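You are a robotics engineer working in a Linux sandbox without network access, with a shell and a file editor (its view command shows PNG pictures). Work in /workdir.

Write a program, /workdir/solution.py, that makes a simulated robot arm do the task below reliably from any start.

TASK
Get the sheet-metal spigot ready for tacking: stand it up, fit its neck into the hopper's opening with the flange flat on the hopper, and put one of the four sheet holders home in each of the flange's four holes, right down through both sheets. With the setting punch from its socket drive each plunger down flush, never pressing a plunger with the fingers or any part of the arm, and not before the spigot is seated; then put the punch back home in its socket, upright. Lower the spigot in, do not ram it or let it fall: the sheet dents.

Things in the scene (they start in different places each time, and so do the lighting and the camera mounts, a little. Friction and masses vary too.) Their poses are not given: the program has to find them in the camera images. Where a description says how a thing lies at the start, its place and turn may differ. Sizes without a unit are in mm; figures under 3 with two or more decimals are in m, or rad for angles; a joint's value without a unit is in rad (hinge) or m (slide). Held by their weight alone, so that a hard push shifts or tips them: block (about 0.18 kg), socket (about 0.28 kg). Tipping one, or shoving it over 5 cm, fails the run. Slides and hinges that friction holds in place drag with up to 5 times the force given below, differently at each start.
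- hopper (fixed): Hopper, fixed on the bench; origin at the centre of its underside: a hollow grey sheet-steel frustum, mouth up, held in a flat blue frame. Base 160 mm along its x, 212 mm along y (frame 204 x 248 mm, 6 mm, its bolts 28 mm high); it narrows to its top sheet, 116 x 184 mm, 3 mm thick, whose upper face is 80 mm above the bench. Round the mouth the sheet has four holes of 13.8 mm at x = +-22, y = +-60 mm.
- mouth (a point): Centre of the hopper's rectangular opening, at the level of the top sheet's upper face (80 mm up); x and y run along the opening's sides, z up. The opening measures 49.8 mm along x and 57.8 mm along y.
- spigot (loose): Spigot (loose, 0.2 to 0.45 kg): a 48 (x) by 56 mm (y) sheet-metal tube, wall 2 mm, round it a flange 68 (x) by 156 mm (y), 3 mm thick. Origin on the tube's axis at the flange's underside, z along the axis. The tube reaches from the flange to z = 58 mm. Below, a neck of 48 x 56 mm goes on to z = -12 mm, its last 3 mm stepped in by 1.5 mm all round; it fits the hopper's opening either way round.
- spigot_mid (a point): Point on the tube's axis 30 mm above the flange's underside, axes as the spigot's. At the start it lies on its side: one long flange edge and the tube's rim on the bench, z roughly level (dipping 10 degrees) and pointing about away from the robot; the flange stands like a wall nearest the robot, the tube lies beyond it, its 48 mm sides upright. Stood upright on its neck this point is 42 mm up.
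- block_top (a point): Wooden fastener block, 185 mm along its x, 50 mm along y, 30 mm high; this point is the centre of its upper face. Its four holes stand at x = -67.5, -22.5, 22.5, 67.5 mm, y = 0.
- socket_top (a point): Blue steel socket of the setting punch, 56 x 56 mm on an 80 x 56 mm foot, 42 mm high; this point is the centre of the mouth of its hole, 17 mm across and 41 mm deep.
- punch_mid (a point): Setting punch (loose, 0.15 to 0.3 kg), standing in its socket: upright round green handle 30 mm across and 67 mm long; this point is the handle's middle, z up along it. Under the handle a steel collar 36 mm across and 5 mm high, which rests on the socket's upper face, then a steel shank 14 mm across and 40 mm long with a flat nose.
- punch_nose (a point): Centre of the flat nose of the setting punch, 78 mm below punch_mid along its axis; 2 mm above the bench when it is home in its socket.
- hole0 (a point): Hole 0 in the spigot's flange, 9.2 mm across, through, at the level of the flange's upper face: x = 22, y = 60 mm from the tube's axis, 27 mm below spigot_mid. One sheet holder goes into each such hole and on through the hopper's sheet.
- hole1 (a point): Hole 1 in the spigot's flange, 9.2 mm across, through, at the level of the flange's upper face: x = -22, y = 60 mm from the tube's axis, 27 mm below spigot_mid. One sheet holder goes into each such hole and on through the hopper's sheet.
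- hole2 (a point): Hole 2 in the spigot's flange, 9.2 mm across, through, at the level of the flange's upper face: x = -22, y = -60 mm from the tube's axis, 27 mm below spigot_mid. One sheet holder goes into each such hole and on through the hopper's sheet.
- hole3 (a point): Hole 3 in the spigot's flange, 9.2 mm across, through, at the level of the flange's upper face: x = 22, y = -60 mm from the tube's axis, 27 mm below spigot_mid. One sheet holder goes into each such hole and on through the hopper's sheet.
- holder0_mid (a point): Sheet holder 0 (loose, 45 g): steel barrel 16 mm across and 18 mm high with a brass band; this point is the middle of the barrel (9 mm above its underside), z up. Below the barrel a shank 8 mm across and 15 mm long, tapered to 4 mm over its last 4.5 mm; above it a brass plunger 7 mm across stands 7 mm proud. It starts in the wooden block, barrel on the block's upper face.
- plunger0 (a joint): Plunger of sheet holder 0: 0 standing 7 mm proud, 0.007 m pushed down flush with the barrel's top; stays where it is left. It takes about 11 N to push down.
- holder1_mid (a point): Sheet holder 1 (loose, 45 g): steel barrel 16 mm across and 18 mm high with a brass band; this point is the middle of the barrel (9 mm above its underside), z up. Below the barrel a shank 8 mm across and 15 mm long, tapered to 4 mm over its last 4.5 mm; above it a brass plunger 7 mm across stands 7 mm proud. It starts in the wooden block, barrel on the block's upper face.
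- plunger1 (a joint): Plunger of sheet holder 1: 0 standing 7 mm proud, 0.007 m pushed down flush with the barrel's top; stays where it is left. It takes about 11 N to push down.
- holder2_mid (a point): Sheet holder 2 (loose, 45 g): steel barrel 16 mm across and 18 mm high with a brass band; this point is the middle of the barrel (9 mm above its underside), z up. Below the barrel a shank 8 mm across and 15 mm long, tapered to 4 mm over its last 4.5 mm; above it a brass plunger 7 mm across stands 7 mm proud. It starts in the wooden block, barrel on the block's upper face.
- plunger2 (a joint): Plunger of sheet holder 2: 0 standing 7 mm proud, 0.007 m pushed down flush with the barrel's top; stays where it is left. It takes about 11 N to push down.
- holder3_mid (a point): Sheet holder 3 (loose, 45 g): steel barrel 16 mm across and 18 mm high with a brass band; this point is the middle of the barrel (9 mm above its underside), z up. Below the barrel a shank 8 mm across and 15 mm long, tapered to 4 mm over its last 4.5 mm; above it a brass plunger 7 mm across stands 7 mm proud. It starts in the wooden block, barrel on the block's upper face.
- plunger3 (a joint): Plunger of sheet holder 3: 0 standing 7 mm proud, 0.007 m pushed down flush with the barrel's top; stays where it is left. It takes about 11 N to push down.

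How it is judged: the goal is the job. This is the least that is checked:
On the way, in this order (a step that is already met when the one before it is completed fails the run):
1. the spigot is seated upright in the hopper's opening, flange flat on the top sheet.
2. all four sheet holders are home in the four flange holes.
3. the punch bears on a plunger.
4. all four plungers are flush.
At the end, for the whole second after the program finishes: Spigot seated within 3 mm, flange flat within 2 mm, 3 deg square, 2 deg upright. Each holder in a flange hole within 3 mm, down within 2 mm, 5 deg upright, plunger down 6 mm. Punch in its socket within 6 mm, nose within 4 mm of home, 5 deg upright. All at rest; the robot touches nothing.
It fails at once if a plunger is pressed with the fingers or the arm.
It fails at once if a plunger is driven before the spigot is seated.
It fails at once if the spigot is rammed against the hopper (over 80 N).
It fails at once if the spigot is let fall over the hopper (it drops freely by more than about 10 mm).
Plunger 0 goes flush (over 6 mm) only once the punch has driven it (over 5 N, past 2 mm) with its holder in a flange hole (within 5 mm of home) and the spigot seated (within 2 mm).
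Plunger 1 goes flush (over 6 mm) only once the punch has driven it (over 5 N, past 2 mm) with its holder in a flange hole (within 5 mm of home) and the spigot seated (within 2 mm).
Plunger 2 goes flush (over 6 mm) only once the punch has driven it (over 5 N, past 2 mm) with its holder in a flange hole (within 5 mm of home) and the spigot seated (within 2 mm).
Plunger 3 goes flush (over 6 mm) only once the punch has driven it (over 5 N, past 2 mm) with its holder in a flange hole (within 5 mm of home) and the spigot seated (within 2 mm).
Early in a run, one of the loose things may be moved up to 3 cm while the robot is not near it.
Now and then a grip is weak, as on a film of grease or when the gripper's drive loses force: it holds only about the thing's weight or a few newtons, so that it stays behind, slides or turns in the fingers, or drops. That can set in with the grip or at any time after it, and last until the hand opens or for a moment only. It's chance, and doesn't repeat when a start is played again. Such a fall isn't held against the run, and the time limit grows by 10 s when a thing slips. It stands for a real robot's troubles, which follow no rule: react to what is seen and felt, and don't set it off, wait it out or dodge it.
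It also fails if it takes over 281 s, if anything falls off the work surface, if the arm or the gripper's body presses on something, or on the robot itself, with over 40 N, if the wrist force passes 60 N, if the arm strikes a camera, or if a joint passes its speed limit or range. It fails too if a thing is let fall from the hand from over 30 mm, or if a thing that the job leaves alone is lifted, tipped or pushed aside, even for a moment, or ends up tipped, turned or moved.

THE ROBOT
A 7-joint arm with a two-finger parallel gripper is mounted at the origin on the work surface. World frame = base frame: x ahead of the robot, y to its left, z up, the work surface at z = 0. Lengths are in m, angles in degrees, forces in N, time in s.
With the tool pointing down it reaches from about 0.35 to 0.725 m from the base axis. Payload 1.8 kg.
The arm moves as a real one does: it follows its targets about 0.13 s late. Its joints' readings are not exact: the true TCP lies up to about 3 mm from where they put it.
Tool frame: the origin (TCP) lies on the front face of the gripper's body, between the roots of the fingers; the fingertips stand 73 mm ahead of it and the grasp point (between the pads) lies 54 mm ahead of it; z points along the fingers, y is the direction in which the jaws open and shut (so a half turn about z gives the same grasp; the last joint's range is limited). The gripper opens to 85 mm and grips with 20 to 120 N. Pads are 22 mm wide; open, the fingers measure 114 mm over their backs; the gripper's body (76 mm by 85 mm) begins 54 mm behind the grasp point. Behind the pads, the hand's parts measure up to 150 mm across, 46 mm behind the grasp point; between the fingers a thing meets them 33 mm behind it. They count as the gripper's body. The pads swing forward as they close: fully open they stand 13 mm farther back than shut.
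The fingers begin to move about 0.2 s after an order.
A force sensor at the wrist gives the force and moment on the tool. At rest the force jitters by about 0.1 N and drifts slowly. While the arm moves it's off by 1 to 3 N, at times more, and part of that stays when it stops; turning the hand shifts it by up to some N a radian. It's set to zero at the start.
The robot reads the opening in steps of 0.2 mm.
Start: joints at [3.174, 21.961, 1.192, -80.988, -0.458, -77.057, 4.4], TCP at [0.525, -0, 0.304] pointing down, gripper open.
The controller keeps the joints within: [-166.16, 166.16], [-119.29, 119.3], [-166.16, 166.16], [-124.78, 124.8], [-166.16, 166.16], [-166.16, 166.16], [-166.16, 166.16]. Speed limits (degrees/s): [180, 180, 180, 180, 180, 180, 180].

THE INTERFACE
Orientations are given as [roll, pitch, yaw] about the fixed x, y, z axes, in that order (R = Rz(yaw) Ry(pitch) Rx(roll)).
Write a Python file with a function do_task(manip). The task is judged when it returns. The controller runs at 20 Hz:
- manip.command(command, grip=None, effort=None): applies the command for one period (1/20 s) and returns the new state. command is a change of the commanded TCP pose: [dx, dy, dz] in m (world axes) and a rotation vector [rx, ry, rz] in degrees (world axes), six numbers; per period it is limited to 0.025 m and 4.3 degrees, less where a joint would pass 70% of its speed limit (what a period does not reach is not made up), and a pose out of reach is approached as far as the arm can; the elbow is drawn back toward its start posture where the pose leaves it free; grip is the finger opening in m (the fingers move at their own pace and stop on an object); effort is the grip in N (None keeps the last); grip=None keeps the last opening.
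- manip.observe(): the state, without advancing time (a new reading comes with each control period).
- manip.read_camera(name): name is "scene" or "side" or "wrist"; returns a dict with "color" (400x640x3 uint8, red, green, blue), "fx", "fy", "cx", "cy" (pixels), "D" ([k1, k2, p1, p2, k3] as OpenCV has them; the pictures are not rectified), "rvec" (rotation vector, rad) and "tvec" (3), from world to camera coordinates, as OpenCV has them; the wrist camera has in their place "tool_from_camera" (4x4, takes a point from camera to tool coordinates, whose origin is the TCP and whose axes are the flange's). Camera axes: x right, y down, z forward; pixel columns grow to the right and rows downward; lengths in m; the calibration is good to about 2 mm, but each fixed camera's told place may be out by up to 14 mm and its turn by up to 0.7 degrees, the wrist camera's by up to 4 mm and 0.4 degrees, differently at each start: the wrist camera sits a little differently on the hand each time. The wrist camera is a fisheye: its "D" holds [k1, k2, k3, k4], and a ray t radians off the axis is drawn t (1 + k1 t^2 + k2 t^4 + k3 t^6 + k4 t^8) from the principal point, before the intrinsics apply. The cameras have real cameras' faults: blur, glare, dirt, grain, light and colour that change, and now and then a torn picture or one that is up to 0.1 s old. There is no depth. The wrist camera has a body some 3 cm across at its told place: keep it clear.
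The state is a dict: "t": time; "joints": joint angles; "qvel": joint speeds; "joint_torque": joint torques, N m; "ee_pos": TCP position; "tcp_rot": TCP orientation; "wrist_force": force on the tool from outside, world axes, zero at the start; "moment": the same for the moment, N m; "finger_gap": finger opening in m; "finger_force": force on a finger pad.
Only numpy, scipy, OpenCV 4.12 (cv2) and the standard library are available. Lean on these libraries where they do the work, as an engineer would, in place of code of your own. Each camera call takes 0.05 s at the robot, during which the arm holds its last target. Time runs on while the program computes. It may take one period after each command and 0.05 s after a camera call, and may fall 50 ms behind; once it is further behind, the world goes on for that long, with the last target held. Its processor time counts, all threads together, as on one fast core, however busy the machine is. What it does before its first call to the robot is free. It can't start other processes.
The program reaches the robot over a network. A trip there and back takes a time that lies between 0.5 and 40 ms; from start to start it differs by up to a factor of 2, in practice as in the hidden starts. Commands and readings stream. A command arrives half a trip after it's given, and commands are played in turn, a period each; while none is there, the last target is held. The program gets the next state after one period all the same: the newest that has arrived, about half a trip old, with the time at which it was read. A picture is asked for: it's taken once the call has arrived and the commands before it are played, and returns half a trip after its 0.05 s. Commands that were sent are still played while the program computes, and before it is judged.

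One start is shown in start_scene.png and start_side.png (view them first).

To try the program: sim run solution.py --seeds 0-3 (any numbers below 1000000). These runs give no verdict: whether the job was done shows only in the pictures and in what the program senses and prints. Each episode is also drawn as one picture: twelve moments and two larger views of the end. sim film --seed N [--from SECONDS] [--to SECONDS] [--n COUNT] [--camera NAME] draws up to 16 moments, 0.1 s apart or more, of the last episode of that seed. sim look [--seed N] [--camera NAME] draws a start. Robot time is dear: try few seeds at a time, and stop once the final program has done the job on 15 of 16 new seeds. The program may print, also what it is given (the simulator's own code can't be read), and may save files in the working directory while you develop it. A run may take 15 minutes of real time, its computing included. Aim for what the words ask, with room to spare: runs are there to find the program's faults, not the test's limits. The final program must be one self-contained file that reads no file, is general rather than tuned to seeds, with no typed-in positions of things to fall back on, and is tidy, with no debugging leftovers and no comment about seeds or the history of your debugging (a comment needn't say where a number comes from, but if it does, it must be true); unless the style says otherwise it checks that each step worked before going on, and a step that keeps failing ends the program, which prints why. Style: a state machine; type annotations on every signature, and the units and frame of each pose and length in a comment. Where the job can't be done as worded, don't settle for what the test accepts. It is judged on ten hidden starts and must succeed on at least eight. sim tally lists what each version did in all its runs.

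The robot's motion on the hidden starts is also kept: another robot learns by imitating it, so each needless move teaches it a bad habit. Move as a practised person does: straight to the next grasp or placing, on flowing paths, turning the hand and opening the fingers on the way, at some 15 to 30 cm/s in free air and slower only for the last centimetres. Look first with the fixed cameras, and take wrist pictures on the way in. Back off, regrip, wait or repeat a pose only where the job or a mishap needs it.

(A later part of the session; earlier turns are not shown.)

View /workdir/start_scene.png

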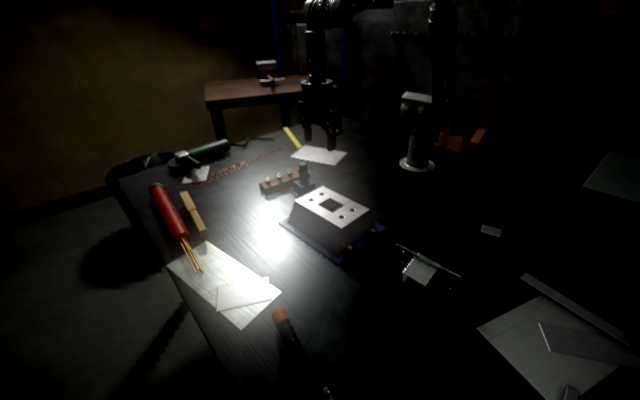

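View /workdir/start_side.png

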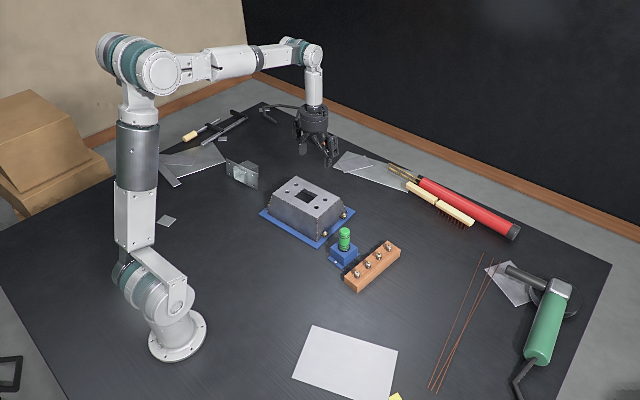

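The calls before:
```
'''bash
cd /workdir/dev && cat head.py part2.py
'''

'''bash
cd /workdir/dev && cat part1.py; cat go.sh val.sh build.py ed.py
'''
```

```text
"""Gets a sheet-metal spigot ready for tacking: stands it up, seats it in the hopper, puts in four sheet holders,
drives their plungers flush with the punch and puts the punch back.

Things are found by fitting their drawings to the pictures: first in a fixed camera's, then in the wrist camera's
on the way in. Whatever goes into a hole is lowered by feel. Job is the state machine; its states are listed in State.

Poses are 4x4 matrices. Lengths are in m, angles in rad and forces in N unless a comment says otherwise. "World" is
the robot's base frame, z up from the bench. "The hand" is the grasp point between the pads, with the tool's axes.
"""


# ---------------------------------------------------------------- room to move in

DOWN = np.diag([1.0, -1.0, -1.0])               # the tool pointing down, its x along the world's
TCP_TO_GRASP = pose((0, 0, 54 * MM))
SHOULDER = np.array([0, 0, 0.2136])             # m, world
WRIST_TO_GRASP = 0.2904                         # m
FOLDED, STRETCHED = 0.385, 0.787                # m from shoulder to wrist, between which the elbow moves freely
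JOINT_RANGES = np.array([166.16, 119.3, 166.16, 124.8, 166.16, 166.16, 166.16])     # degrees either way
TOP_JOINT_SPEED = 115.0                         # degrees/s: a little under what the controller allows
WIDE_OPEN = 0.085                               # m
FORCE_LIMIT, PRESS_LIMIT = 30.0, 56.0            # N at the wrist: as a rule; on a plunger
PERIOD = 0.05                                   # s
CRUISE, TOUCH_SPEED = 0.29, 0.028               # m/s: in free air; where the load may touch
ACCELERATION = 0.9                              # m/s^2
PATH_METRIC = np.array([1, 1, 1, 0.22, 0.22, 0.22])     # m of path for each m and rad of coordinates()


def hand_pose(position: Sequence[float], yaw: float, pitch: float = 0.0) -> Array:
    """Pose of the grasp point (m, world); a positive pitch (rad) points the fingers back along the yaw (rad)."""
    return pose(position, about_z(yaw) @ about_y(pitch) @ DOWN)


def coordinates(hand: Array) -> Array:
    """Position (m, world) and yaw, pitch, roll (rad); the yaw is counted the way the last joint can turn."""
    yaw, pitch, roll = Rotation.from_matrix(hand[:3, :3] @ DOWN).as_euler("ZYX")
    azimuth = np.arctan2(hand[1, 3], hand[0, 3])
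    return np.r_[hand[:3, 3], azimuth + wrap(yaw - azimuth), pitch, roll]


def from_coordinates(values: Array) -> Array:
    """The inverse of coordinates()."""
    return pose(values[:3], Rotation.from_euler("ZYX", values[3:]).as_matrix() @ DOWN)


def backed(hand: Array, distance: float) -> Array:
    """The hand's pose drawn back along the fingers by a distance (m)."""
    return hand @ pose((0, 0, -distance))


def wrist_offset(hand: Array) -> Array:
    """From the shoulder to the wrist's centre (m, world axes) at a hand pose."""
    return backed(hand, WRIST_TO_GRASP)[:3, 3] - SHOULDER


def stretch(hand: Array) -> float:
    """Distance (m) from the shoulder to the wrist's centre at a hand pose."""
    return norm(wrist_offset(hand))


def cloud_of(shape: Shape) -> Array:
    """Points (m, own frame) spread over the edges of a shape's solids."""
    points = []
    for hull in shape.hulls:
        low, high = np.split(hull, 2)
        for a, b in ((low, high), (low, np.roll(low, 1, axis=0)), (high, np.roll(high, 1, axis=0))):
            points.append(np.linspace(a, b, 2 + int(np.abs(a - b).max() / (14 * MM))).reshape(-1, 3))
    return np.vstack(points)


def hand_cloud(gap: float) -> Array:
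    """Points (m, grasp frame) on the fingers at an opening (m), the gripper's body and the wrist camera."""
    body = np.vstack([ring_of(76, 85, -54, 6), ring_of(90, 90, -130, 6),
                      ring_of(34, 34, -106, 3) + (73, -21, 0), ring_of(34, 34, -140, 3) + (73, -21, 0)])
    return np.vstack([cloud_of(hand_shape(gap)), body * MM])


class Relief:
    """Height map of the things on the bench, each grown sideways by a margin."""

    CELL = 3 * MM
    CORNER = np.array([0.0, -0.9])      # m, world
    SIZE = (600, 350)                   # cells along y and x

    def __init__(self, things: Sequence[Placed], margin: float = 6 * MM) -> None:
        self.heights = np.zeros(self.SIZE, np.float32)
        for hull in sorted((apply(frame, hull) for shape, frame in things for hull in shape.hulls),
                           key=lambda hull: hull[:, 2].max()):
            cells = np.rint((hull[:, :2] - self.CORNER) / self.CELL).astype(np.int32)
            cv2.fillConvexPoly(self.heights, cv2.convexHull(cells), float(hull[:, 2].max()))
        width = 1 + 2 * round(margin / self.CELL)
        self.heights = cv2.dilate(self.heights, cv2.getStructuringElement(cv2.MORPH_ELLIPSE, (width, width)))

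    def below(self, points: Array) -> Array:
        """Height (m) of what lies at the places of world points (m)."""
        column, row = np.rint((points[:, :2] - self.CORNER) / self.CELL).astype(int).T
        return self.heights[np.clip(row, 0, self.SIZE[0] - 1), np.clip(column, 0, self.SIZE[1] - 1)]

    def clearance(self, cloud: Array, frame: Array) -> float:
        """Least height (m) of a cloud of points (m, own frame) at a world pose over what lies below it."""
        points = apply(frame, cloud)
        return float((points[:, 2] - self.below(points)).min())


def line_path(start: Array, end: Array, speed: float) -> Array:
    """Straight path between two hand poses: rows of coordinates() and the speed (m/s)."""
    return np.c_[np.linspace(coordinates(start), coordinates(end), 20), np.full(20, speed)]


def eased(times: Array, duration: float, ramp: float) -> Array:
    """Progress (0 to 1) of a move of a duration (s) whose speed rises and falls along half a cosine (s)."""
    speeds = 1 - np.cos(np.pi * np.clip(np.minimum(times, duration - times) / min(ramp, duration / 2), 0, 1))
    return cumulative_trapezoid(speeds, initial=0) / np.trapezoid(speeds)


def arc_path(start: Array, end: Array, relief: Relief, cloud: Array, leave: Array, enter: Array,
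             yaw_share: float = 1.0) -> Array:
    """A smooth arc between two hand poses, as low as lets a cloud of points (m, grasp frame) clear the relief:
    rows of coordinates() and the speed (m/s).

    It sets out along `leave` and comes in against `enter` (unit vectors, world; zero for no wish). The yaw is
    turned within the first `yaw_share` of the time. Sideways motion starts and ends gently, or the arm would sway.
    """
    a, b = coordinates(start), coordinates(end)
    length = norm((b - a) * PATH_METRIC * (1, 1, 1, 1 / yaw_share, 1, 1))
    ramp = float(np.clip(np.sqrt(length / 0.25), 0.25, 0.85))
    duration = ramp + max(ramp, length / CRUISE)
    u = np.linspace(0, 1, 61)
    path = a + np.outer(eased(u * duration, duration, ramp), b - a)
    path[:, 3] = a[3] + (b - a)[3] * eased(u * duration, yaw_share * duration, ramp)
    path[:, 2] = a[2] + (b - a)[2] * u * u * (3 - 2 * u)
    bumps = np.array([3 * u * (1 - u) ** 2, 3 * u * u * (1 - u)])
    path[:, :3] += 0.035 * duration * bumps.T @ np.array([leave, enter])
    checked = slice(8, -8, 2)
    room = np.array([relief.clearance(cloud, from_coordinates(row)) for row in path[checked]])
    wanted = 16 * MM * np.minimum(1, 3 * np.minimum(u, 1 - u))[checked]
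    raises = np.stack(np.meshgrid(*[np.arange(0, 0.3, 0.005)] * 2), axis=-1).reshape(-1, 2)
    lack = np.maximum(wanted - room - raises @ bumps[:, checked], 0).max(axis=1)
    path[:, 2] += raises[np.argmin(20 * lack + np.linalg.norm(raises, axis=1))] @ bumps
    # Where the arc would straighten the elbow it is drawn in toward the base.
    wrists = np.array([wrist_offset(from_coordinates(row)) for row in path])
    longest = max(STRETCHED, stretch(start), stretch(end))
    radii = np.hypot(wrists[:, 0], wrists[:, 1])
    excess = np.maximum(radii - np.sqrt(np.maximum(longest ** 2 - wrists[:, 2] ** 2, 0)), 0)
    path[:, :2] -= wrists[:, :2] * (excess / radii)[:, None]
    speeds = np.linalg.norm(np.gradient(path * PATH_METRIC, u * duration, axis=0), axis=1)
    return np.c_[path, np.clip(speeds, 0.04, 1.03 * CRUISE)]


# ---------------------------------------------------------------- the arm

class Mishap(Exception):
    """A step did not work; the state machine decides what to do about it."""


class Dropped(Mishap):
    """The fingers no longer hold anything."""


class WeakGrip(Mishap):
    """The fingers have lost their force as the load is about to be lifted."""


def beyond(values: Array, band: float) -> Array:
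    """What is left of each value outside a dead band about zero."""
    return values - np.clip(values, -band, band)


class Arm:
    """Drives the grasp point along paths and takes pictures. Poses are in the world frame, in m."""

    def __init__(self, manip: Any) -> None:
        self.manip = manip
        self.state = manip.observe()
        self.goal = hand_pose((0.525, 0, 0.25), 0)          # the robot's own start pose
        self.trail = deque([self.goal] * 6, maxlen=6)       # the goals of the last periods
        self.velocity = np.zeros(3)                         # m/s, measured
        self.speed = 0.0                                    # m/s at the end of the last path
        self.grip: tuple[float, float] = (WIDE_OPEN, 40.0)  # opening (m) and effort (N) ordered
        self.held_gap: Optional[float] = None               # m, while something is held
        self.force_limit = FORCE_LIMIT                      # N at the wrist
        self.rest = self.force                              # N, read in free air before the last descent
        self.fell_behind = False                            # whether the controller may have cut commands short
        self.lenses: dict[str, Lens] = {}
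        self.camera_shift = np.zeros(3)                     # m, tool frame: correction of the wrist camera's place

    @property
    def hand(self) -> Array:
        """Measured pose of the grasp point."""
        rotation = Rotation.from_euler("xyz", self.state["tcp_rot"], degrees=True).as_matrix()
        return pose(self.state["ee_pos"], rotation) @ TCP_TO_GRASP

    @property
    def force(self) -> Array:
        """Force on the tool (N, world axes)."""
        return np.array(self.state["wrist_force"])

    @property
    def gap(self) -> float:
        """Finger opening (m)."""
        return float(self.state["finger_gap"])

    def step(self, goal: Array, catch_up: bool = False) -> None:
        """One period toward a goal.

        The controller drops what it cannot reach in a period; `catch_up` wins that back, in free air only.
        """
        old, new = backed(self.goal, TCP_TO_GRASP[2, 3]), backed(goal, TCP_TO_GRASP[2, 3])
        shift, twist = new[:3, 3] - old[:3, 3], turn_vector(new[:3, :3] @ old[:3, :3].T)
        if catch_up and self.fell_behind:
            expected, hand = self.trail[-3], self.hand
            offset, skew = expected[:3, 3] - hand[:3, 3], turn_vector(expected[:3, :3] @ hand[:3, :3].T)
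            moved = norm(goal[:3, 3] - self.trail[0][:3, 3])
            turned = norm(turn_vector(goal[:3, :3] @ self.trail[0][:3, :3].T))
            offset = beyond(offset, 10 * MM + 0.25 * moved + 0.03 * turned)
            skew = beyond(skew, 2 * DEG + 0.25 * turned)
            shift, twist = shift + 0.1 * offset, twist + 0.1 * skew
        force = norm(self.force)
        self._send(shift, twist)
        self.goal = goal
        self.trail.append(goal)
        if norm(self.force) > max(self.force_limit, force + 0.5):
            raise Mishap("the hand is pressing too hard on something")
        if self.held_gap is not None and self.gap < 0.25 * self.held_gap:
            self.held_gap = None
            raise Dropped("it slipped out of the fingers")

    def _send(self, shift: Array, twist: Array) -> None:
        """Changes the commanded TCP pose by a shift (m) and a rotation vector (rad), world axes."""
        before, time = self.hand, self.state["t"]
        self.state = self.manip.command(np.r_[shift, twist / DEG].tolist(), grip=self.grip[0], effort=self.grip[1])
        self.velocity = (self.hand - before)[:3, 3] / max(self.state["t"] - time, PERIOD)
        joints = np.abs(self.state["joints"])
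        self.fell_behind |= bool(np.abs(self.state["qvel"]).max() > TOP_JOINT_SPEED or joints[3] < 18
                                 or (joints > JOINT_RANGES - 1.5).any())

    def follow(self, *paths: Array, end_speed: float = 0.0, midway: Optional[Callable[[float], None]] = None) -> None:
        """Runs along paths (rows of coordinates() and speed) as one movement that ends at a speed (m/s).

        `midway` is told in each period how far (m) the hand has come.
        """
        path, scale = np.vstack(paths), np.r_[PATH_METRIC, 0]
        run = np.r_[0, np.cumsum(np.linalg.norm(np.diff(path * scale, axis=0), axis=1))]
        if run[-1] < 0.05 * MM:
            return
        even = np.linspace(0, run[-1], max(5, int(run[-1] / (2 * MM))))
        path = np.column_stack([np.interp(even, run, column) for column in path.T])
        bend = np.linalg.norm(np.gradient(np.gradient(path * scale, even, axis=0), even, axis=0), axis=1)
        limit = np.minimum(path[:, 6] ** 2, 1.2 * ACCELERATION / (bend + 1e-6))
        limit[0], limit[-1] = min(limit[0], self.speed ** 2), min(limit[-1], end_speed ** 2)
        pace = np.sqrt((limit + 2 * ACCELERATION * np.abs(even[:, None] - even)).min(axis=1))
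        times = np.r_[0, np.cumsum(2 * np.diff(even) / (pace[1:] + pace[:-1]))]
        strides = np.diff(np.interp(np.linspace(0, times[-1], 1 + int(np.ceil(times[-1] / PERIOD))), times, even))
        strides = np.convolve(np.r_[[pace[0] * PERIOD] * 2, strides, [pace[-1] * PERIOD] * 2], np.ones(3), "valid")
        self.speed, rest = 0.0, self.force
        for share in np.cumsum(strides) / strides.sum():
            if midway:
                midway(share * run[-1])
            row = np.array([np.interp(share * run[-1], even, column) for column in path.T[:6]])
            self.step(from_coordinates(row), share > 0.3)
            if share < 0.4:
                rest = self.force
            if norm(self.force) > norm(rest) + 12:
                raise Mishap("the hand ran into something")
        self.speed = float(pace[-1])

    def move(self, goal: Array, speed: float = CRUISE, end_speed: float = 0.0) -> None:
        """Straight to a pose; speeds in m/s."""
        self.follow(line_path(self.goal, goal, speed), end_speed=end_speed)

    def brake(self) -> None:
        """Brings an interrupted movement to a smooth stop, without going any lower."""
        stride = coordinates(self.trail[-1]) - coordinates(self.trail[-2])
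        stride[2] = max(stride[2], 0.0)
        for share in (0.8, 0.6, 0.4, 0.2):
            self.step(from_coordinates(coordinates(self.goal) + share * stride))
        self.speed = 0.0

    def unload(self) -> None:
        """Stops pressing down: takes back what the goal is below the hand."""
        self.speed = 0.0
        self.step(shifted(self.goal, np.clip((self.hand - self.goal)[2, 3], 0, 20 * MM) * UP))

    def sideways_error(self) -> float:
        """How far (m) the hand is beside its goal, or is about to swing."""
        return float(np.hypot(norm((self.goal - self.hand)[:2, 3]), 0.07 * norm(self.velocity[:2])))

    def settle(self, tolerance: float) -> bool:
        """Gives the hand a moment to come within a tolerance (m, sideways) of its goal; False if it does not."""
        for _ in range(30):
            if self.sideways_error() < tolerance and abs((self.goal - self.hand)[2, 3]) < 6 * MM:
                return True
            self.speed = 0.0
            self.step(self.goal)
        return False

    def make_up(self) -> None:
        """With the hand at rest in free air: commands anew what the controller has dropped."""
        old, new = backed(self.hand, TCP_TO_GRASP[2, 3]), backed(self.goal, TCP_TO_GRASP[2, 3])
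        self._send((new - old)[:3, 3], turn_vector(new[:3, :3] @ old[:3, :3].T))
        print("    MAKE UP", (new - old)[:3, 3] / MM)
        self.settle(1 * MM)

    def lower(self, touch: float, floor: float, force: float, speed: float, aim: float) -> bool:
        """Goes straight down (m/s) until a force (N) is felt; False if the hand gets to the floor instead.

        Touch and floor are heights (m) of the grasp point. Above the touch height the hand creeps while it is
        more than `aim` (m) off its line (stopped, it would set off crookedly); below, it gives way to side forces.
        """
        self.speed = 0.0
        if self.hand[2, 3] > touch:
            self.rest = self.force
        while self.hand[2, 3] > floor and self.goal[2, 3] > floor - 12 * MM:
            height = self.hand[2, 3]
            if height > touch + 2 * MM:
                self.rest += 0.3 * (self.force - self.rest)
            felt = self.force - self.rest
            if felt[2] > force:
                return True
            pace = speed if floor + 12 * MM < height < touch - 3 * MM else min(speed, TOUCH_SPEED)
            if height > touch and self.sideways_error() > aim:
                pace = 0.007
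            give = 0.05 * MM * beyond(felt[:2], 1.5) * (height < touch)
            self.step(shifted(self.goal, (*give, -pace * PERIOD * (1.0 if felt[2] < 2 else 0.5))))
        return False

    def feel_in(self, centre: Array, radius: float, force: float) -> bool:
        """After lower() has landed on a rim: slides round a centre (m, world x and y) in circles that widen to a
        radius (m), bearing down with a force (N), until the load sinks in. False if it does not."""
        rim, (x, y) = self.hand[2, 3], centre - self.hand[:2, 3]
        for time in np.arange(0, 3.5, PERIOD):
            angle = np.arctan2(y, x) + 6 * max(time - 0.3, 0)
            wanted = centre + radius * min(1, 0.4 + time / 4) * np.array([np.cos(angle), np.sin(angle)])
            sink = np.clip(0.08 * MM * (force - (self.force - self.rest)[2]), -1 * MM, 1 * MM)
            self.step(shifted(self.goal, (*(0.5 * (wanted - self.goal[:2, 3])), -sink)))
            if self.hand[2, 3] < rim - 1.5 * MM:
                self.step(shifted(self.goal, (self.hand - self.goal)[:3, 3] * (1, 1, 0)))
                return True
        return False

    def close(self, width: float, effort: float) -> None:
        """Grips (N) a thing of a width (m) and checks that it is there."""
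        self.grip, self.speed = (0.0, effort), 0.0
        for index in range(30):
            before = self.gap
            self.step(self.goal)
            if index > 4 and abs(self.gap - before) < 0.3 * MM and (self.state["finger_force"] > 8 or index > 14):
                break
        if not -5 * MM < self.gap - width < 2.5 * MM:
            raise Mishap(f"the fingers closed to {self.gap / MM:.0f} mm instead of {width / MM:.0f} mm")
        self.held_gap = self.gap

    def open(self, gap: float, wait_for: float = 0.0) -> None:
        """Opens the fingers to a gap (m) and stays until they are at least `wait_for` (m) apart."""
        self.grip, self.held_gap = (gap, self.grip[1]), None
        for _ in range(25):
            if self.gap >= wait_for:
                break
            self.speed = 0.0
            self.step(self.goal)

    def _shoot(self, name: str) -> dict[str, Any]:
        shot = self.manip.read_camera(name)
        self.state = self.manip.observe()
        self.trail.extend([self.goal] * 2)
        if name not in self.lenses:
            self.lenses[name] = Lens(shot)
        return shot

    def fixed_view(self, name: str) -> View:
        """A picture from one of the fixed cameras."""
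        shot = self._shoot(name)
        return self.lenses[name].view(shot["color"], np.linalg.inv(pose(shot["tvec"], turn(shot["rvec"]))))

    def wrist_view(self, sway: float = 0.015) -> View:
        """A picture taken at no more than a sideways speed (m/s); its first blocker is the hand itself."""
        for _ in range(12):     # a picture may be 0.1 s old, so it is not taken while the hand sways
            if norm(self.velocity[:2]) < sway:
                break
            self.speed = 0.0
            self.step(self.goal)
        before = self.hand
        shot = self._shoot("wrist")
        hand = from_coordinates((coordinates(before) + coordinates(self.hand)) / 2)
        mount = shifted(np.array(shot["tool_from_camera"]), self.camera_shift)
        view = self.lenses["wrist"].view(shot["color"], backed(hand, TCP_TO_GRASP[2, 3]) @ mount)
        view.blockers.append((hand_shape(self.gap), hand))
        return view
```

```text
from __future__ import annotations

from collections import Counter, deque
from dataclasses import dataclass
from enum import Enum, auto
from itertools import product
from operator import attrgetter
from typing import Any, Callable, Iterable, Iterator, Optional, Sequence

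import cv2
import numpy as np
from scipy.integrate import cumulative_trapezoid
from scipy.spatial.transform import Rotation

cv2.setNumThreads(1)

Array = np.ndarray
MM = 1e-3
DEG = np.pi / 180
UP = np.array([0.0, 0.0, 1.0])


# ---------------------------------------------------------------- poses

def pose(position: Sequence[float] = (0, 0, 0), rotation: Optional[Array] = None) -> Array:
    """4x4 pose from a position (m) and a rotation matrix."""
    result = np.eye(4)
    result[:3, 3] = position
    if rotation is not None:
        result[:3, :3] = rotation
    return result


def turn(vector: Sequence[float]) -> Array:
    """Rotation matrix of a rotation vector (rad)."""
    return cv2.Rodrigues(np.asarray(vector, float))[0]


def turn_vector(rotation: Array) -> Array:
    """Rotation vector (rad) of a rotation matrix."""
    return Rotation.from_matrix(rotation).as_rotvec()


def about_y(angle: float) -> Array:
    """Rotation by an angle (rad) about y."""
    return turn((0, angle, 0))


def about_z(angle: float) -> Array:
    """Rotation by an angle (rad) about z."""
    return turn((0, 0, angle))


def apply(frame: Array, points: Array) -> Array:
    """Takes points (m) from a frame's own coordinates to those its pose is given in."""
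    return np.asarray(points) @ frame[:3, :3].T + frame[:3, 3]


def shifted(frame: Array, offset: Sequence[float]) -> Array:
    """The pose moved by an offset (m, in the axes the pose is given in)."""
    return pose(frame[:3, 3] + offset, frame[:3, :3])


def heading(frame: Array) -> float:
    """Yaw (rad) of a pose, read from its y axis so that a pitch does not change it."""
    return float(np.arctan2(-frame[0, 1], frame[1, 1]))


def wrap(angle: float, period: float = 2 * np.pi) -> float:
    """The angle (rad) brought to within half a period of zero."""
    return (angle + period / 2) % period - period / 2


def norm(vector: Array) -> float:
    return float(np.linalg.norm(vector))


# ---------------------------------------------------------------- shapes of the things

class Shape:
    """Edges, convex solids and coloured spots of a thing, in its own frame.

    The building methods take mm, as the drawings do; everything is stored in m.
    """

    def __init__(self, spacing: float, enough: int = 30, colour: Optional[str] = None, signed: bool = False) -> None:
        self.spacing = spacing                       # mm between edge samples
        self.enough = enough                         # samples that have to show for a fit to count in full
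        self.colour = colour                         # if given, the edges are those of this colour alone
        self.signed = signed                         # whether an edge's direction tells which side is the lighter
        self.points = np.zeros((0, 3))
        self.tangents = np.zeros((0, 3))
        self.solids: list[Array] = []                # rows [normal, offset]: inside where n.p < offset
        self.hulls: list[Array] = []                 # corners of each solid
        self.rods: list[Array] = []                  # [x, y, radius, z0, z1], outlined anew for each view
        self.paint: list[tuple[str, Array, float]] = []   # colour, points, weight

    def _add(self, points: Array, tangents: Array) -> None:
        self.points = np.vstack([self.points, points * MM])
        self.tangents = np.vstack([self.tangents, np.broadcast_to(tangents, points.shape)])

    def line(self, a: Sequence[float], b: Sequence[float], sparse: float = 1.0) -> None:
        """A straight edge from a to b (mm), its samples `sparse` times as far apart as usual."""
        span = np.subtract(b, a)
        count = max(1, round(norm(span) / (self.spacing * sparse)))
        self._add(a + np.outer((np.arange(count) + 0.5) / count, span), span / norm(span))

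    def rectangle(self, dx: float, dy: float, z: float, sparse: float = 1.0) -> None:
        """The edges of a level rectangle (mm) centred on the z axis."""
        corners = corners_of(dx, dy, z)
        for a, b in zip(corners, np.roll(corners, 1, axis=0)):
            self.line(a, b, sparse)

    def circle(self, x: float, y: float, z: float, across: float, count: int = 12, sense: int = 1) -> None:
        """A level circular edge (mm) of a count of samples, running anticlockwise for a positive sense."""
        angle = (np.arange(count) + 0.5) * 2 * np.pi / count
        c, s = np.cos(angle), np.sin(angle)
        self._add(np.c_[x + across / 2 * c, y + across / 2 * s, 0 * c + z], sense * np.c_[-s, c, 0 * c])

    def solid(self, low: Array, high: Array) -> None:
        """A convex solid between two level polygons (anticlockwise, mm) that hides what is behind it."""
        normals = np.cross(np.roll(low, -1, axis=0) - low, high - low)
        normals = np.vstack([normals / np.linalg.norm(normals, axis=1, keepdims=True), -UP, UP])
        offsets = (normals * np.vstack([low, low[:1], high[:1]])).sum(axis=1)
        self.solids.append(np.c_[normals, (offsets - 0.15) * MM])
        self.hulls.append(np.vstack([low, high]) * MM)

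    def box(self, dx: float, dy: float, z0: float, z1: float, sparse: float = 1.0) -> None:
        """A solid box (mm) centred on the z axis, with its edges."""
        low, high = corners_of(dx, dy, z0), corners_of(dx, dy, z1)
        self.solid(low, high)
        self.rectangle(dx, dy, z0, sparse)
        self.rectangle(dx, dy, z1, sparse)
        if z1 - z0 > 8:
            for a, b in zip(low, high):
                self.line(a, b, sparse)

    def rod(self, x: float, y: float, across: float, z0: float, z1: float) -> None:
        """A solid upright cylinder (mm), with its two sides as edges."""
        angle = np.arange(12) * np.pi / 6
        ring = np.c_[x + across / 2 * np.cos(angle), y + across / 2 * np.sin(angle), 0 * angle]
        self.solid(ring + z0 * UP, ring + z1 * UP)
        self.rods.append(np.array([x, y, across / 2, z0, z1]) * MM)

    def spots(self, colour: str, points: Sequence[Sequence[float]], weight: float) -> None:
        """Points (mm) that have a colour, or with a negative weight that lack it."""
        self.paint.append((colour, np.array(points, float) * MM, weight))

    def hides(self, eye: Array, points: Array) -> Array:
        """Which points the solids hide from the eye (both in m, own frame)."""
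        hidden = np.zeros(len(points), bool)
        for solid in self.solids:
            rate = (eye - points) @ solid[:, :3].T
            rate[np.abs(rate) < 1e-12] = 1e-12
            share = (solid[:, 3] - points @ solid[:, :3].T) / rate
            enter = np.where(rate < 0, share, 0.0).max(axis=1)
            leave = np.where(rate > 0, share, 1.0).min(axis=1)
            hidden |= enter < leave
        return hidden

    def outline(self, eye: Array) -> tuple[Array, Array]:
        """Points (m) and tangents of the edges that show from the eye (m), all in the own frame."""
        points, tangents = [self.points], [self.tangents]
        for x, y, radius, z0, z1 in self.rods:
            away = eye[:2] - (x, y)
            if norm(away) > 1.2 * radius:
                count = max(2, round((z1 - z0) / (self.spacing * MM)))
                z = z0 + (z1 - z0) * (np.arange(count) + 0.5) / count
                for side in (-1, 1):
                    angle = np.arctan2(away[1], away[0]) + side * np.arccos(radius / norm(away))
                    points.append(np.c_[0 * z + x + radius * np.cos(angle), 0 * z + y + radius * np.sin(angle), z])
                    tangents.append(np.tile(UP, (count, 1)))
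        points, tangents = np.vstack(points), np.vstack(tangents)
        sight = eye - points
        end_on = np.abs((sight * tangents).sum(axis=1)) > 0.97 * np.linalg.norm(sight, axis=1)
        shows = ~(self.hides(eye, points) | end_on)
        return points[shows], tangents[shows]


def corners_of(dx: float, dy: float, z: float) -> Array:
    """Corners, anticlockwise, of a level rectangle centred on the z axis (unit as given)."""
    return np.array([[dx, dy, 2 * z], [-dx, dy, 2 * z], [-dx, -dy, 2 * z], [dx, -dy, 2 * z]]) / 2


def ring_of(dx: float, dy: float, z: float, count: int) -> Array:
    """Points spread along a level rectangle centred on the z axis (unit as given)."""
    corners = corners_of(dx, dy, z)
    return np.vstack([np.linspace(a, b, count, endpoint=False)
                      for a, b in zip(corners, np.roll(corners, 1, axis=0))])


FLANGE_HOLES = np.array([[22, 60, 3], [-22, 60, 3], [-22, -60, 3], [22, -60, 3]]) * MM   # spigot frame
BLOCK_HOLES = np.array([[x, 0, 0] for x in (-67.5, -22.5, 22.5, 67.5)]) * MM             # block frame


def add_hopper(shape: Shape) -> None:
    """Adds the outside of the hopper, its mouth at the origin."""
    shape.solid(corners_of(160, 212, -80), corners_of(116, 184, 0))
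    shape.rectangle(116, 184, 0, 7.5 / shape.spacing)
    shape.solid(corners_of(204, 248, -80), corners_of(204, 248, -74))
    shape.rectangle(204, 248, -75, 12.5 / shape.spacing)


def hopper_shape() -> Shape:
    """Origin at the mouth."""
    shape = Shape(5, 40)
    add_hopper(shape)
    shape.rectangle(49.8, 57.8, 0, 0.7)
    for x, y, _ in FLANGE_HOLES / MM:
        shape.circle(x, y, 0, 13.8)
    shape.spots("blue", ring_of(184, 232, -74, 6), 1.5)
    shape.spots("blue", np.vstack([ring_of(80, 140, 0, 2), ring_of(250, 294, -80, 4)]), -1.0)
    return shape


def spigot_shape(seated: bool) -> Shape:
    """Origin on the axis at the flange's underside. Seated, it has the hopper with it, which shows in any glare."""
    shape = Shape(4, 60 if seated else 110)
    shape.box(68, 156, 0, 3, 1.5)
    shape.box(48, 56, 3, 58)
    shape.rectangle(44, 52, 58, 1.5)
    for x, y, z in FLANGE_HOLES / MM:
        shape.circle(x, y, z, 9.2, 16)
    if seated:
        add_hopper(shape)
    else:
        shape.box(48, 56, -10, 0, 1.5)
    return shape


def add_holder(shape: Shape, x: float, y: float, z: float) -> None:
    """Adds a sheet holder with its barrel's underside at x, y, z (mm), its shank left out."""
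    shape.rod(x, y, 16, z, z + 18)
    shape.circle(x, y, z, 16, 16)
    shape.circle(x, y, z + 18, 16, 16)
    shape.rod(x, y, 7, z + 18, z + 25)
    shape.circle(x, y, z + 25, 7, 8)


def standing_holder_shape() -> Shape:
    """A holder in a hole. Origin on the axis at the barrel's underside."""
    shape = Shape(2)
    add_holder(shape, 0, 0, 0)
    return shape


def holder_shape() -> Shape:
    """A whole holder; its colours are those seen along its x. Origin on the axis at the barrel's underside."""
    shape = Shape(2)
    add_holder(shape, 0, 0, 0)
    shape.rod(0, 0, 8, -14, 0)
    shape.circle(0, 0, 13, 16, 16)
    shape.spots("brass", [(-7, -4, 15), (-8, 0, 15), (-7, 4, 15), (0, 0, 22), (0, 0, 23.5), (-3, 0, 22.5)], 1.0)
    shape.spots("brass", [(-7, y, z) for y in (-4, 4) for z in (3, 8)] + [(0, -8, 24), (0, 8, 24), (0, 0, 30)], -1.0)
    return shape


def block_shape(filled: Sequence[int]) -> Shape:
    """Origin at the centre of the upper face; holders stand in the holes named."""
    shape = Shape(5)
    shape.box(185, 50, -30, 0)
    for index, hole in enumerate(BLOCK_HOLES / MM):
        if index in filled:
            add_holder(shape, *hole)
        else:
            shape.circle(*hole, 9, 14)
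    shape.spots("brass", [(x, y, 0) for x in (-84, -45, 0, 45, 84) for y in (-17, 17)], 1.0)
    shape.spots("brass", ring_of(250, 120, -15, 4), -1.0)
    return shape


def add_punch(shape: Shape, z: float) -> None:
    """Adds the punch's handle and collar, for a nose at the height z (mm)."""
    shape.rod(0, 0, 29.6, z + 45, z + 108.5)
    shape.circle(0, 0, z + 108.5, 29.6, 24)
    shape.circle(0, 0, z + 45, 29.6, 24)
    shape.rod(0, 0, 35.6, z + 40, z + 45)
    shape.circle(0, 0, z + 40, 35.6, 24)
    shape.spots("green", [(0, 0, z + h) for h in (65, 80, 95, 108)], 1.0)


def punch_shape() -> Shape:
    """Origin at the nose."""
    shape = Shape(3)
    add_punch(shape, 0)
    shape.rod(0, 0, 14, 0, 40)
    shape.circle(0, 0, 0, 14, 16)
    shape.spots("green", [(0, -26, 80), (0, 26, 80), (0, 0, 25), (0, 0, 128)], -1.0)
    return shape


def rings_shape() -> Shape:
    """The lower end of the punch's handle and the four dark rings round it, seen along -x. Origin at the nose."""
    shape = Shape(3, 60, signed=True)
    shape.rod(0, 0, 29.4, 45, 109)
    shape.rods.clear()
    shape.circle(0, 0, 45, 29.6, 36, -1)
    for z in (53, 61, 93, 101):
        shape.circle(0, 0, z - 1.5, 29.6, 28)
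        shape.circle(0, 0, z + 1.5, 29.6, 28, -1)
    facing = [(14.8 * np.cos(angle), 14.8 * np.sin(angle)) for angle in np.arange(-30, 51, 8) * DEG]
    shape.spots("groove", [(x, y, z) for x, y in facing for z in (53, 61, 93, 101)], 2.0)
    shape.spots("groove", [(x, y, z) for x, y in facing for z in (57, 66, 88, 97)], -2.0)
    return shape


def brass_shape() -> Shape:
    """The brass of a holder alone: plunger and band. Origin at the barrel's underside."""
    shape = Shape(1.2, colour="brass")
    shape.rod(0, 0, 7, 18, 25)
    shape.circle(0, 0, 25, 7, 16)
    shape.circle(0, 0, 18, 7, 16)
    shape.rod(0, 0, 16, 0, 17.5)
    shape.rods.pop()
    shape.circle(0, 0, 17, 16, 20)
    shape.circle(0, 0, 13, 16, 20)
    shape.spots("brass", [(0, 0, 20), (0, 0, 24), (2, 0, 22), (-2, 0, 22), (0, 2, 22), (0, -2, 22)], 1.0)
    return shape


def socket_shape(with_punch: bool) -> Shape:
    """Origin at the mouth of the hole, x along the foot."""
    shape = Shape(3, 80 if with_punch else 50)
    shape.solid(corners_of(56, 56, -42), corners_of(56, 56, 0))
    shape.solid(corners_of(80, 56, -42), corners_of(80, 56, -36))
    shape.rectangle(56, 56, 0, 1.3)
    shape.rectangle(80, 56, -37.5, 1.5)
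    for corner in corners_of(56, 56, 0):
        shape.line(corner, corner - 36 * UP, 2.5)
    for x in (-34, 34):
        shape.circle(x, 0, -34, 9, 8)
    shape.spots("blue", ring_of(44, 44, -8, 2), 0.7)
    if with_punch:
        add_punch(shape, -40)
        shape.spots("green", ring_of(80, 80, 50, 2), -1.0)
    else:
        shape.circle(0, 0, 0, 17, 32)
    return shape


def pad_setback(gap: float) -> float:
    """How far (m) the pads stand behind their shut position at an opening (m)."""
    return 13 * MM * (max(gap, 0.0) / 0.085) ** 1.7


def hand_shape(gap: float) -> Shape:
    """The fingers at an opening (m). Origin at the grasp point, tool axes."""
    shape = Shape(5)
    half, back = gap / MM / 2, pad_setback(gap) / MM
    # each part: two sections across the tool's z, as (width along x, inner y, outer y, z)
    parts = (((23, half - 0.3, half + 7.5, -20), (23, half - 0.3, half + 7.5, 19.5)),
             ((16, half + 6, half + 15, -20), (16, half + 6, half + 14, 4)),
             ((36, half * 0.4 + 3, half * 0.6 + 52, -50), (26, half + 1, half + 34, -19)))
< truncated lines 354-433 >
....image), tint))
        if colour == "blue":
            return np.minimum(blue - red, 3 * (blue - green + 3 * np.maximum(blue - self.white + 6, 0)))
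        if colour == "green":
            return 1.5 * (green - np.maximum(red, blue))
        return np.minimum(red - blue, 4 * (green - blue))       # brass, and wood with it

    def colour(self, colour: str) -> Array:
        """How much (0 to 1) each pixel has of a colour; "groove" stands for thin dark lines across the picture."""
        if colour == "groove" and colour not in self._colours:
            light = cv2.transform(self.image, np.full((1, 3), 1 / 3, np.float32))
            depth = cv2.morphologyEx(light, cv2.MORPH_BLACKHAT, np.ones((11, 1), np.uint8))
            self._colours[colour] = depth / (cv2.dilate(depth, np.ones((15, 1), np.uint8)) + 0.06 * light + 2)
        if colour not in self._colours:
            level = cv2.transform(self.image, np.full((1, 3), 1 / 3, np.float32)) + 12
            room = np.minimum(level, 30 + 3 * (self.white + 12 - level))        # colours pale near white
            share = cv2.GaussianBlur(self.excess(colour), (0, 0), 1.0) / cv2.GaussianBlur(room, (0, 0), 1.0)
            self._colours[colour] = np.clip((share - 0.08) / 0.25, 0, 1) * self.valid
        return self._colours[colour]

    def only(self, colour: Optional[str]) -> View:
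        """The view with nothing in it but the outlines of one colour; for None, the view itself."""
        if colour is None:
            return self
        if colour not in self._filtered:
            layer = np.maximum(self.excess(colour), 0)
            self._filtered[colour] = View(cv2.merge([layer] * 3), self.valid, self.matrix, self.camera)
        return self._filtered[colour]


class Lens:
    """Rectifies one camera's pictures."""

    def __init__(self, shot: dict[str, Any]) -> None:
        told = np.array([[shot["fx"], 0, shot["cx"]], [0, shot["fy"], shot["cy"]], [0, 0, 1.0]])
        distortion = np.asarray(shot["D"], float)
        height, width = shot["color"].shape[:2]
        self.matrix = told.copy()
        if "tool_from_camera" in shot:
            size = (int(1.25 * width), int(1.25 * height))
            self.matrix[:2, 2] = np.array(size) / 2
            self.maps = cv2.fisheye.initUndistortRectifyMap(told, distortion, np.eye(3), self.matrix, size,
                                                            cv2.CV_32FC1)
        else:
            self.maps = cv2.initUndistortRectifyMap(told, distortion, None, told, (width, height), cv2.CV_32FC1)
        inside = cv2.remap(np.ones((height, width), np.uint8), *self.maps, cv2.INTER_NEAREST)
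        self.valid = cv2.erode(inside, np.ones((7, 7), np.uint8), borderValue=0) > 0

    def view(self, image: Array, camera: Array) -> View:
        """The view of a raw picture taken from a camera pose (world, m)."""
        flat = cv2.remap(image, *self.maps, cv2.INTER_LINEAR, borderMode=cv2.BORDER_REPLICATE)
        return View(flat, self.valid, self.matrix, camera)


# ---------------------------------------------------------------- finding and fitting shapes

@dataclass
class Fit:
    frame: Array        # pose of the shape in the world, m
    match: float        # share of its edge samples that lie on an edge in the picture; less if few of them show
    paint: float        # how well its colours agree, about 0 to 1
    count: int = 0

    @property
    def merit(self) -> float:
        return self.match + 0.3 * self.paint


def gather(view: View, layer: Array, points: Array, places: Array) -> Array:
    """Values of an image layer at world points (m) moved by each of the places (m): places x points."""
    projection = view.projection()
    a = (points @ projection[:, :3].T + projection[:, 3]).astype(np.float32)
    b = (places @ projection[:, :3].T).astype(np.float32)
    depth = 1 / np.maximum(b[:, 2:3] + a[:, 2], 1e-3)
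    return cv2.remap(layer, (b[:, 0:1] + a[:, 0]) * depth, (b[:, 1:2] + a[:, 1]) * depth, cv2.INTER_NEAREST)


def paint_score(view: View, shape: Shape, frame: Array, places: Array) -> Array:
    """How well a shape's colours agree with the picture when its pose is moved by each place (m, world)."""
    score = np.zeros(len(places))
    for colour, points, weight in shape.paint:
        score += weight * gather(view, view.colour(colour), apply(frame, points), places).mean(axis=1)
    return score


def search(view: View, shape: Shape, frames: Sequence[Array], places: Array, step: float,
           count: int, edges: bool = True) -> list[Array]:
    """The best few distinct world poses among all the frames, each moved by all the places (m, a step in m apart)."""
    scores = np.array([0.5 * paint_score(view, shape, frame, places) for frame in frames])
    if edges and not shape.signed:
        distance = norm(places.mean(axis=0) + frames[0][:3, 3] - view.camera[:3, 3])
        blur = max(1.0, 0.55 * step * view.matrix[0, 0] / distance)
        layer = cv2.GaussianBlur(view.only(shape.colour).edges(), (0, 0), blur) * (2.5 * blur)
        # The outline is worked out once for each tile of places from which the shape looks much the same.
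        tile_size = (0.6 if view.blockers else 0.3) * distance
        tiles = np.unique(np.floor((places - places.min(axis=0)) / tile_size) @ (1, 100, 0), return_inverse=True)[1]
        for tile in range(tiles.max() + 1):
            members = np.flatnonzero(tiles == tile)
            middle = places[members].mean(axis=0)
            for row, frame in enumerate(frames):
                points, normals = view.outline(shape, shifted(frame, middle), clip=tiles.max() == 0)
                if len(points) == 0:
                    continue
                keep = np.linspace(0, len(points) - 1, min(len(points), 110)).astype(int)
                x, y = normals[keep].T
                wanted = np.c_[x * x - y * y, 2 * x * y].astype(np.float32).ravel()
                found = gather(view, layer, apply(frame, points[keep]), places[members])
                scores[row, members] += found.reshape(len(members), -1) @ wanted / max(len(keep), shape.enough)
    best = []
    for _ in range(count):
        row, column = np.unravel_index(scores.argmax(), scores.shape)
        best.append(shifted(frames[row], places[column]))
        alike = [np.sum(frame[:3, :3] * frames[row][:3, :3]) > 2.85 for frame in frames]
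        scores[np.ix_(alike, np.linalg.norm(places - places[column], axis=1) < 3.1 * step)] = -np.inf
    return best


def edge_candidates(view: View, pixels: Array, normals: Array, reach: int, signed: bool) -> tuple[Array, Array]:
    """Offsets (px) and strengths (0 to 1) of the picture's edges along the normal at each pixel."""
    across = np.arange(-reach - 2, reach + 3, dtype=np.float32)
    tangents = np.c_[normals[:, 1], -normals[:, 0]]
    profile = 0
    for along in (-1.5, 0.0, 1.5):
        grid = ((pixels + along * tangents)[:, None] + across[:, None] * normals[:, None]).astype(np.float32)
        profile = profile + cv2.remap(view.image, grid, None, cv2.INTER_LINEAR, borderMode=cv2.BORDER_REPLICATE) / 3
    rise = profile[:, 2:] - profile[:, :-2]
    slope = np.linalg.norm(np.maximum(rise, 0) if signed else rise, axis=2)
    left, centre, right = slope[:, :-2], slope[:, 1:-1], slope[:, 2:]
    peak = (centre > left) & (centre >= right)
    offsets = across[2:-2] + np.where(peak, 0.5 * (left - right) / np.minimum(left - 2 * centre + right, -1e-6), 0)
    floor = 3 * np.percentile(slope, 25) + 2
    steepest = slope.max(axis=1, keepdims=True) + 1e-6
    return offsets, peak * centre ** 2 / (centre ** 2 + floor ** 2) * np.sqrt(centre / steepest)


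def refine(view: View, shape: Shape, start: Array, freedom: Array, blurs: Sequence[float] = (3.5, 2.0, 1.0),
           pivot: Optional[Array] = None) -> Fit:
    """Pulls a shape's edges onto the picture's, from a starting pose (world, m).

    The freedom says how far the pose may be expected to move along (m) and about (rad) the axes of the pivot,
    a world pose that defaults to the world's axes at the shape's origin. The blurs are the tolerances (px) of
    the successive passes.
    """
    pivot = pose(start[:3, 3]) if pivot is None else pivot
    relative = np.linalg.inv(pivot) @ start

    def moved(change: Array) -> Array:
        return pivot @ pose(change[:3], turn(change[3:])) @ relative

    change = np.zeros(6)
    for blur in blurs:
        frame = moved(change)
        points, normals = view.outline(shape, frame)
        if len(points) < 8:
            return Fit(start, 0.0, 0.0)
        pixels = view.pixels(apply(frame, points))
        reach = int(2.5 * blur) + 3
        offsets, strengths = edge_candidates(view.only(shape.colour), pixels, normals, reach, shape.signed)
        jacobian = np.array([((view.pixels(apply(moved(change + 1e-5 * unit), points)) - pixels) * normals).sum(axis=1)
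                             for unit in np.eye(6)]).T / 1e-5
        step = np.zeros(6)
        for _ in range(8):
            misses = offsets - (jacobian @ step)[:, None]
            pulls = strengths * np.exp(-0.5 * (misses / blur) ** 2)
            pulls /= pulls.sum(axis=1, keepdims=True) + 0.15
            weighted = jacobian.T / (2 * blur) ** 2
            step = np.linalg.solve(weighted * pulls.sum(axis=1) @ jacobian + np.diag(freedom ** -2.0),
                                   weighted @ (pulls * offsets).sum(axis=1) - change / freedom ** 2)
        change += step
    frame = moved(change)
    misses = offsets - (jacobian @ step)[:, None]
    match = float((strengths * np.exp(-0.5 * (misses / 1.2) ** 2)).max(axis=1).sum() / max(len(points), shape.enough))
    return Fit(frame, match, float(paint_score(view, shape, frame, np.zeros((1, 3)))[0]), len(points))


def disc(centre: Array, radius: float, step: float) -> Array:
    """A level grid of places (m, world) within a radius (m) of a centre."""
    line = step * np.arange(-int(radius / step), int(radius / step) + 1)
    grid = np.stack(np.meshgrid(line, line, [0.0]), axis=-1).reshape(-1, 3)
    return centre + grid[np.linalg.norm(grid, axis=1) <= radius]


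def yawed(frame: Array, yaws: Array) -> list[Array]:
    """A pose turned about the z axis it is given in, by each of some angles (rad)."""
    return [pose(rotation=about_z(yaw)) @ frame for yaw in yaws]


def best_of(fits: Iterable[Fit]) -> Fit:
    return max(fits, key=attrgetter("merit"))


def freedom_of(shift: Sequence[float], twist: Sequence[float]) -> Array:
    """Expected changes of a pose, from mm along and degrees about three axes, in m and rad."""
    return np.r_[np.array(shift) * MM, np.array(twist) * DEG]


ON_BENCH_FAR = freedom_of((10, 10, 0.5), (0.1, 0.1, 8))     # fixed cameras: the height is taken as known
ON_BENCH = freedom_of((10, 10, 0.3), (0.1, 0.1, 8))         # wrist camera: likewise
HEIGHT_UNSURE = freedom_of((10, 10, 5), (0.3, 0.3, 8))      # wrist camera, until its own place has been corrected


def locate(view: View, shape: Shape, guess: Array, radius: float, swing: float, freedom: Array = ON_BENCH) -> Fit:
    """Finds a shape within a radius (m) and a swing about the vertical (rad) of a guessed pose (world)."""
    pixel = norm(guess[:3, 3] - view.camera[:3, 3]) / view.matrix[0, 0]      # m per px
    step = max(1.5 * pixel, 3 * MM)
    yaws = np.linspace(-swing, swing, 1 + 2 * int(np.ceil(swing / (3 * DEG))))
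    starts = search(view, shape, yawed(pose(rotation=guess[:3, :3]), yaws), disc(guess[:3, 3], radius, step), step, 2)
    if step < 3 * pixel:
        return best_of(refine(view, shape, start, freedom, (1.5, 1.0)) for start in starts + [guess])
    rough = best_of(refine(view, shape, start, freedom, (6.0, 3.5, 2.0, 1.0)) for start in starts + [guess])
    # From close by, an edge is easily taken for the one next to it: the neighbourhood is gone through finely.
    places = disc(rough.frame[:3, 3], min(radius, 12 * MM), 1 * MM)
    starts = search(view, shape, [pose(rotation=rough.frame[:3, :3])], places, 1 * MM, 3)
    return best_of([rough] + [refine(view, shape, start, freedom / 2, (1.5, 1.0)) for start in starts])


def within_reach(height: float, step: float) -> Array:
    """A grid of places (m, world) at a height over the part of the bench that the arm reaches."""
    places = disc(height * UP, 0.76, step)
    return places[(np.hypot(places[:, 0], places[:, 1]) > 0.33) & (places[:, 0] > 0.15)]


def find_by_colour(view: View, shape: Shape, height: float, swing: float, step: float) -> Fit:
    """Finds a coloured thing anywhere in reach, on a grid with a step (m).

    Its origin is at a height (m) over the bench; its colours alone tell its yaw to within a swing (rad).
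    """
    frames = yawed(pose(), np.arange(-90, 90, 10) * DEG)
    starts = search(view, shape, frames, within_reach(height, step), step, 2, edges=False)
    return best_of(locate(view, shape, start, 25 * MM, swing, ON_BENCH_FAR) for start in starts)
#!/bin/bash
# usage: go.sh seeds [extra file]
cd /workdir; cat dev/part1.py dev/part2.py dev/part3.py > dev/lib.py; cat dev/lib.py $2 dev/rec.py > dev/trial.py
sim run dev/trial.py --seeds $1 > dev/out.txt; cat dev/out.txt >> dev/all.txt
python3 - <<'P'
import re,os
t=open('/workdir/dev/out.txt').read()
for blk in re.split(r'(?m)^(?=seed \d+:)',t):
    a=re.match(r'seed (\d+):',blk);b=re.search(r'REC (\w+)',blk)
    if a and b and os.path.exists(f"/workdir/dev/data/{b[1]}.pkl"):
        os.rename(f"/workdir/dev/data/{b[1]}.pkl",f"/workdir/dev/data/run_{a[1]}.pkl")
print(t)
P
cd /workdir; sim run solution.py --seeds $1 > dev/val_out.txt; cat dev/val_out.txt >> dev/val_all.txt; cut -c1-200 dev/val_out.txt | grep -v "printed:\|drawn"
python3 - <<'P'
import re,cv2,numpy as np
I=[]
for s,p in re.findall(r'seed (\d+) drawn, picture: (\S+)',open('/workdir/dev/val_out.txt').read()):
    im=cv2.imread(p)[675:]; w=cv2.resize(im[:,:600],(480,360)); z=cv2.resize(im[110:350,820:1120],(750,600),interpolation=cv2.INTER_CUBIC)
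    w=np.vstack([w,np.zeros((240,480,3),np.uint8)])[:,110:360]; cv2.putText(z,s,(10,30),0,1,(0,255,0),2); I.append(np.hstack([w,z]))
while len(I)%2: I.append(0*I[0])
cv2.imwrite('/workdir/m.png',np.vstack([np.hstack(I[i:i+2]) for i in range(0,len(I),2)]))
P
import re
s=''.join(open(f'/workdir/dev/{p}.py').read() for p in ('head','part1','part2','part3'))
s=re.sub(r'def show\(.*?\n\n\n','',s,flags=re.S)
s=''.join(l for l in s.splitlines(True) if not re.match(r'\s*(show\(|print\("    )',l))
s=s.replace("    count: int = 0\n","").replace("np.zeros((1, 3)))[0]), len(points))","np.zeros((1, 3)))[0]))")
open('/workdir/solution.py','w').write(s)
class Ed:
    def __init__(s,p): s.p='/workdir/dev/'+p; s.s=open(s.p).read()
    def rep(s,a,b):
        assert a in s.s,a
        s.s=s.s.replace(a,b)
    def between(s,a,b,new):
        i=s.s.index(a);j=s.s.index(b,i) if b else len(s.s); s.s=s.s[:i]+new+s.s[j:]
    def __enter__(s): return s
    def __exit__(s,t,*a):
        if t is None: open(s.p,'w').write(s.s)
```

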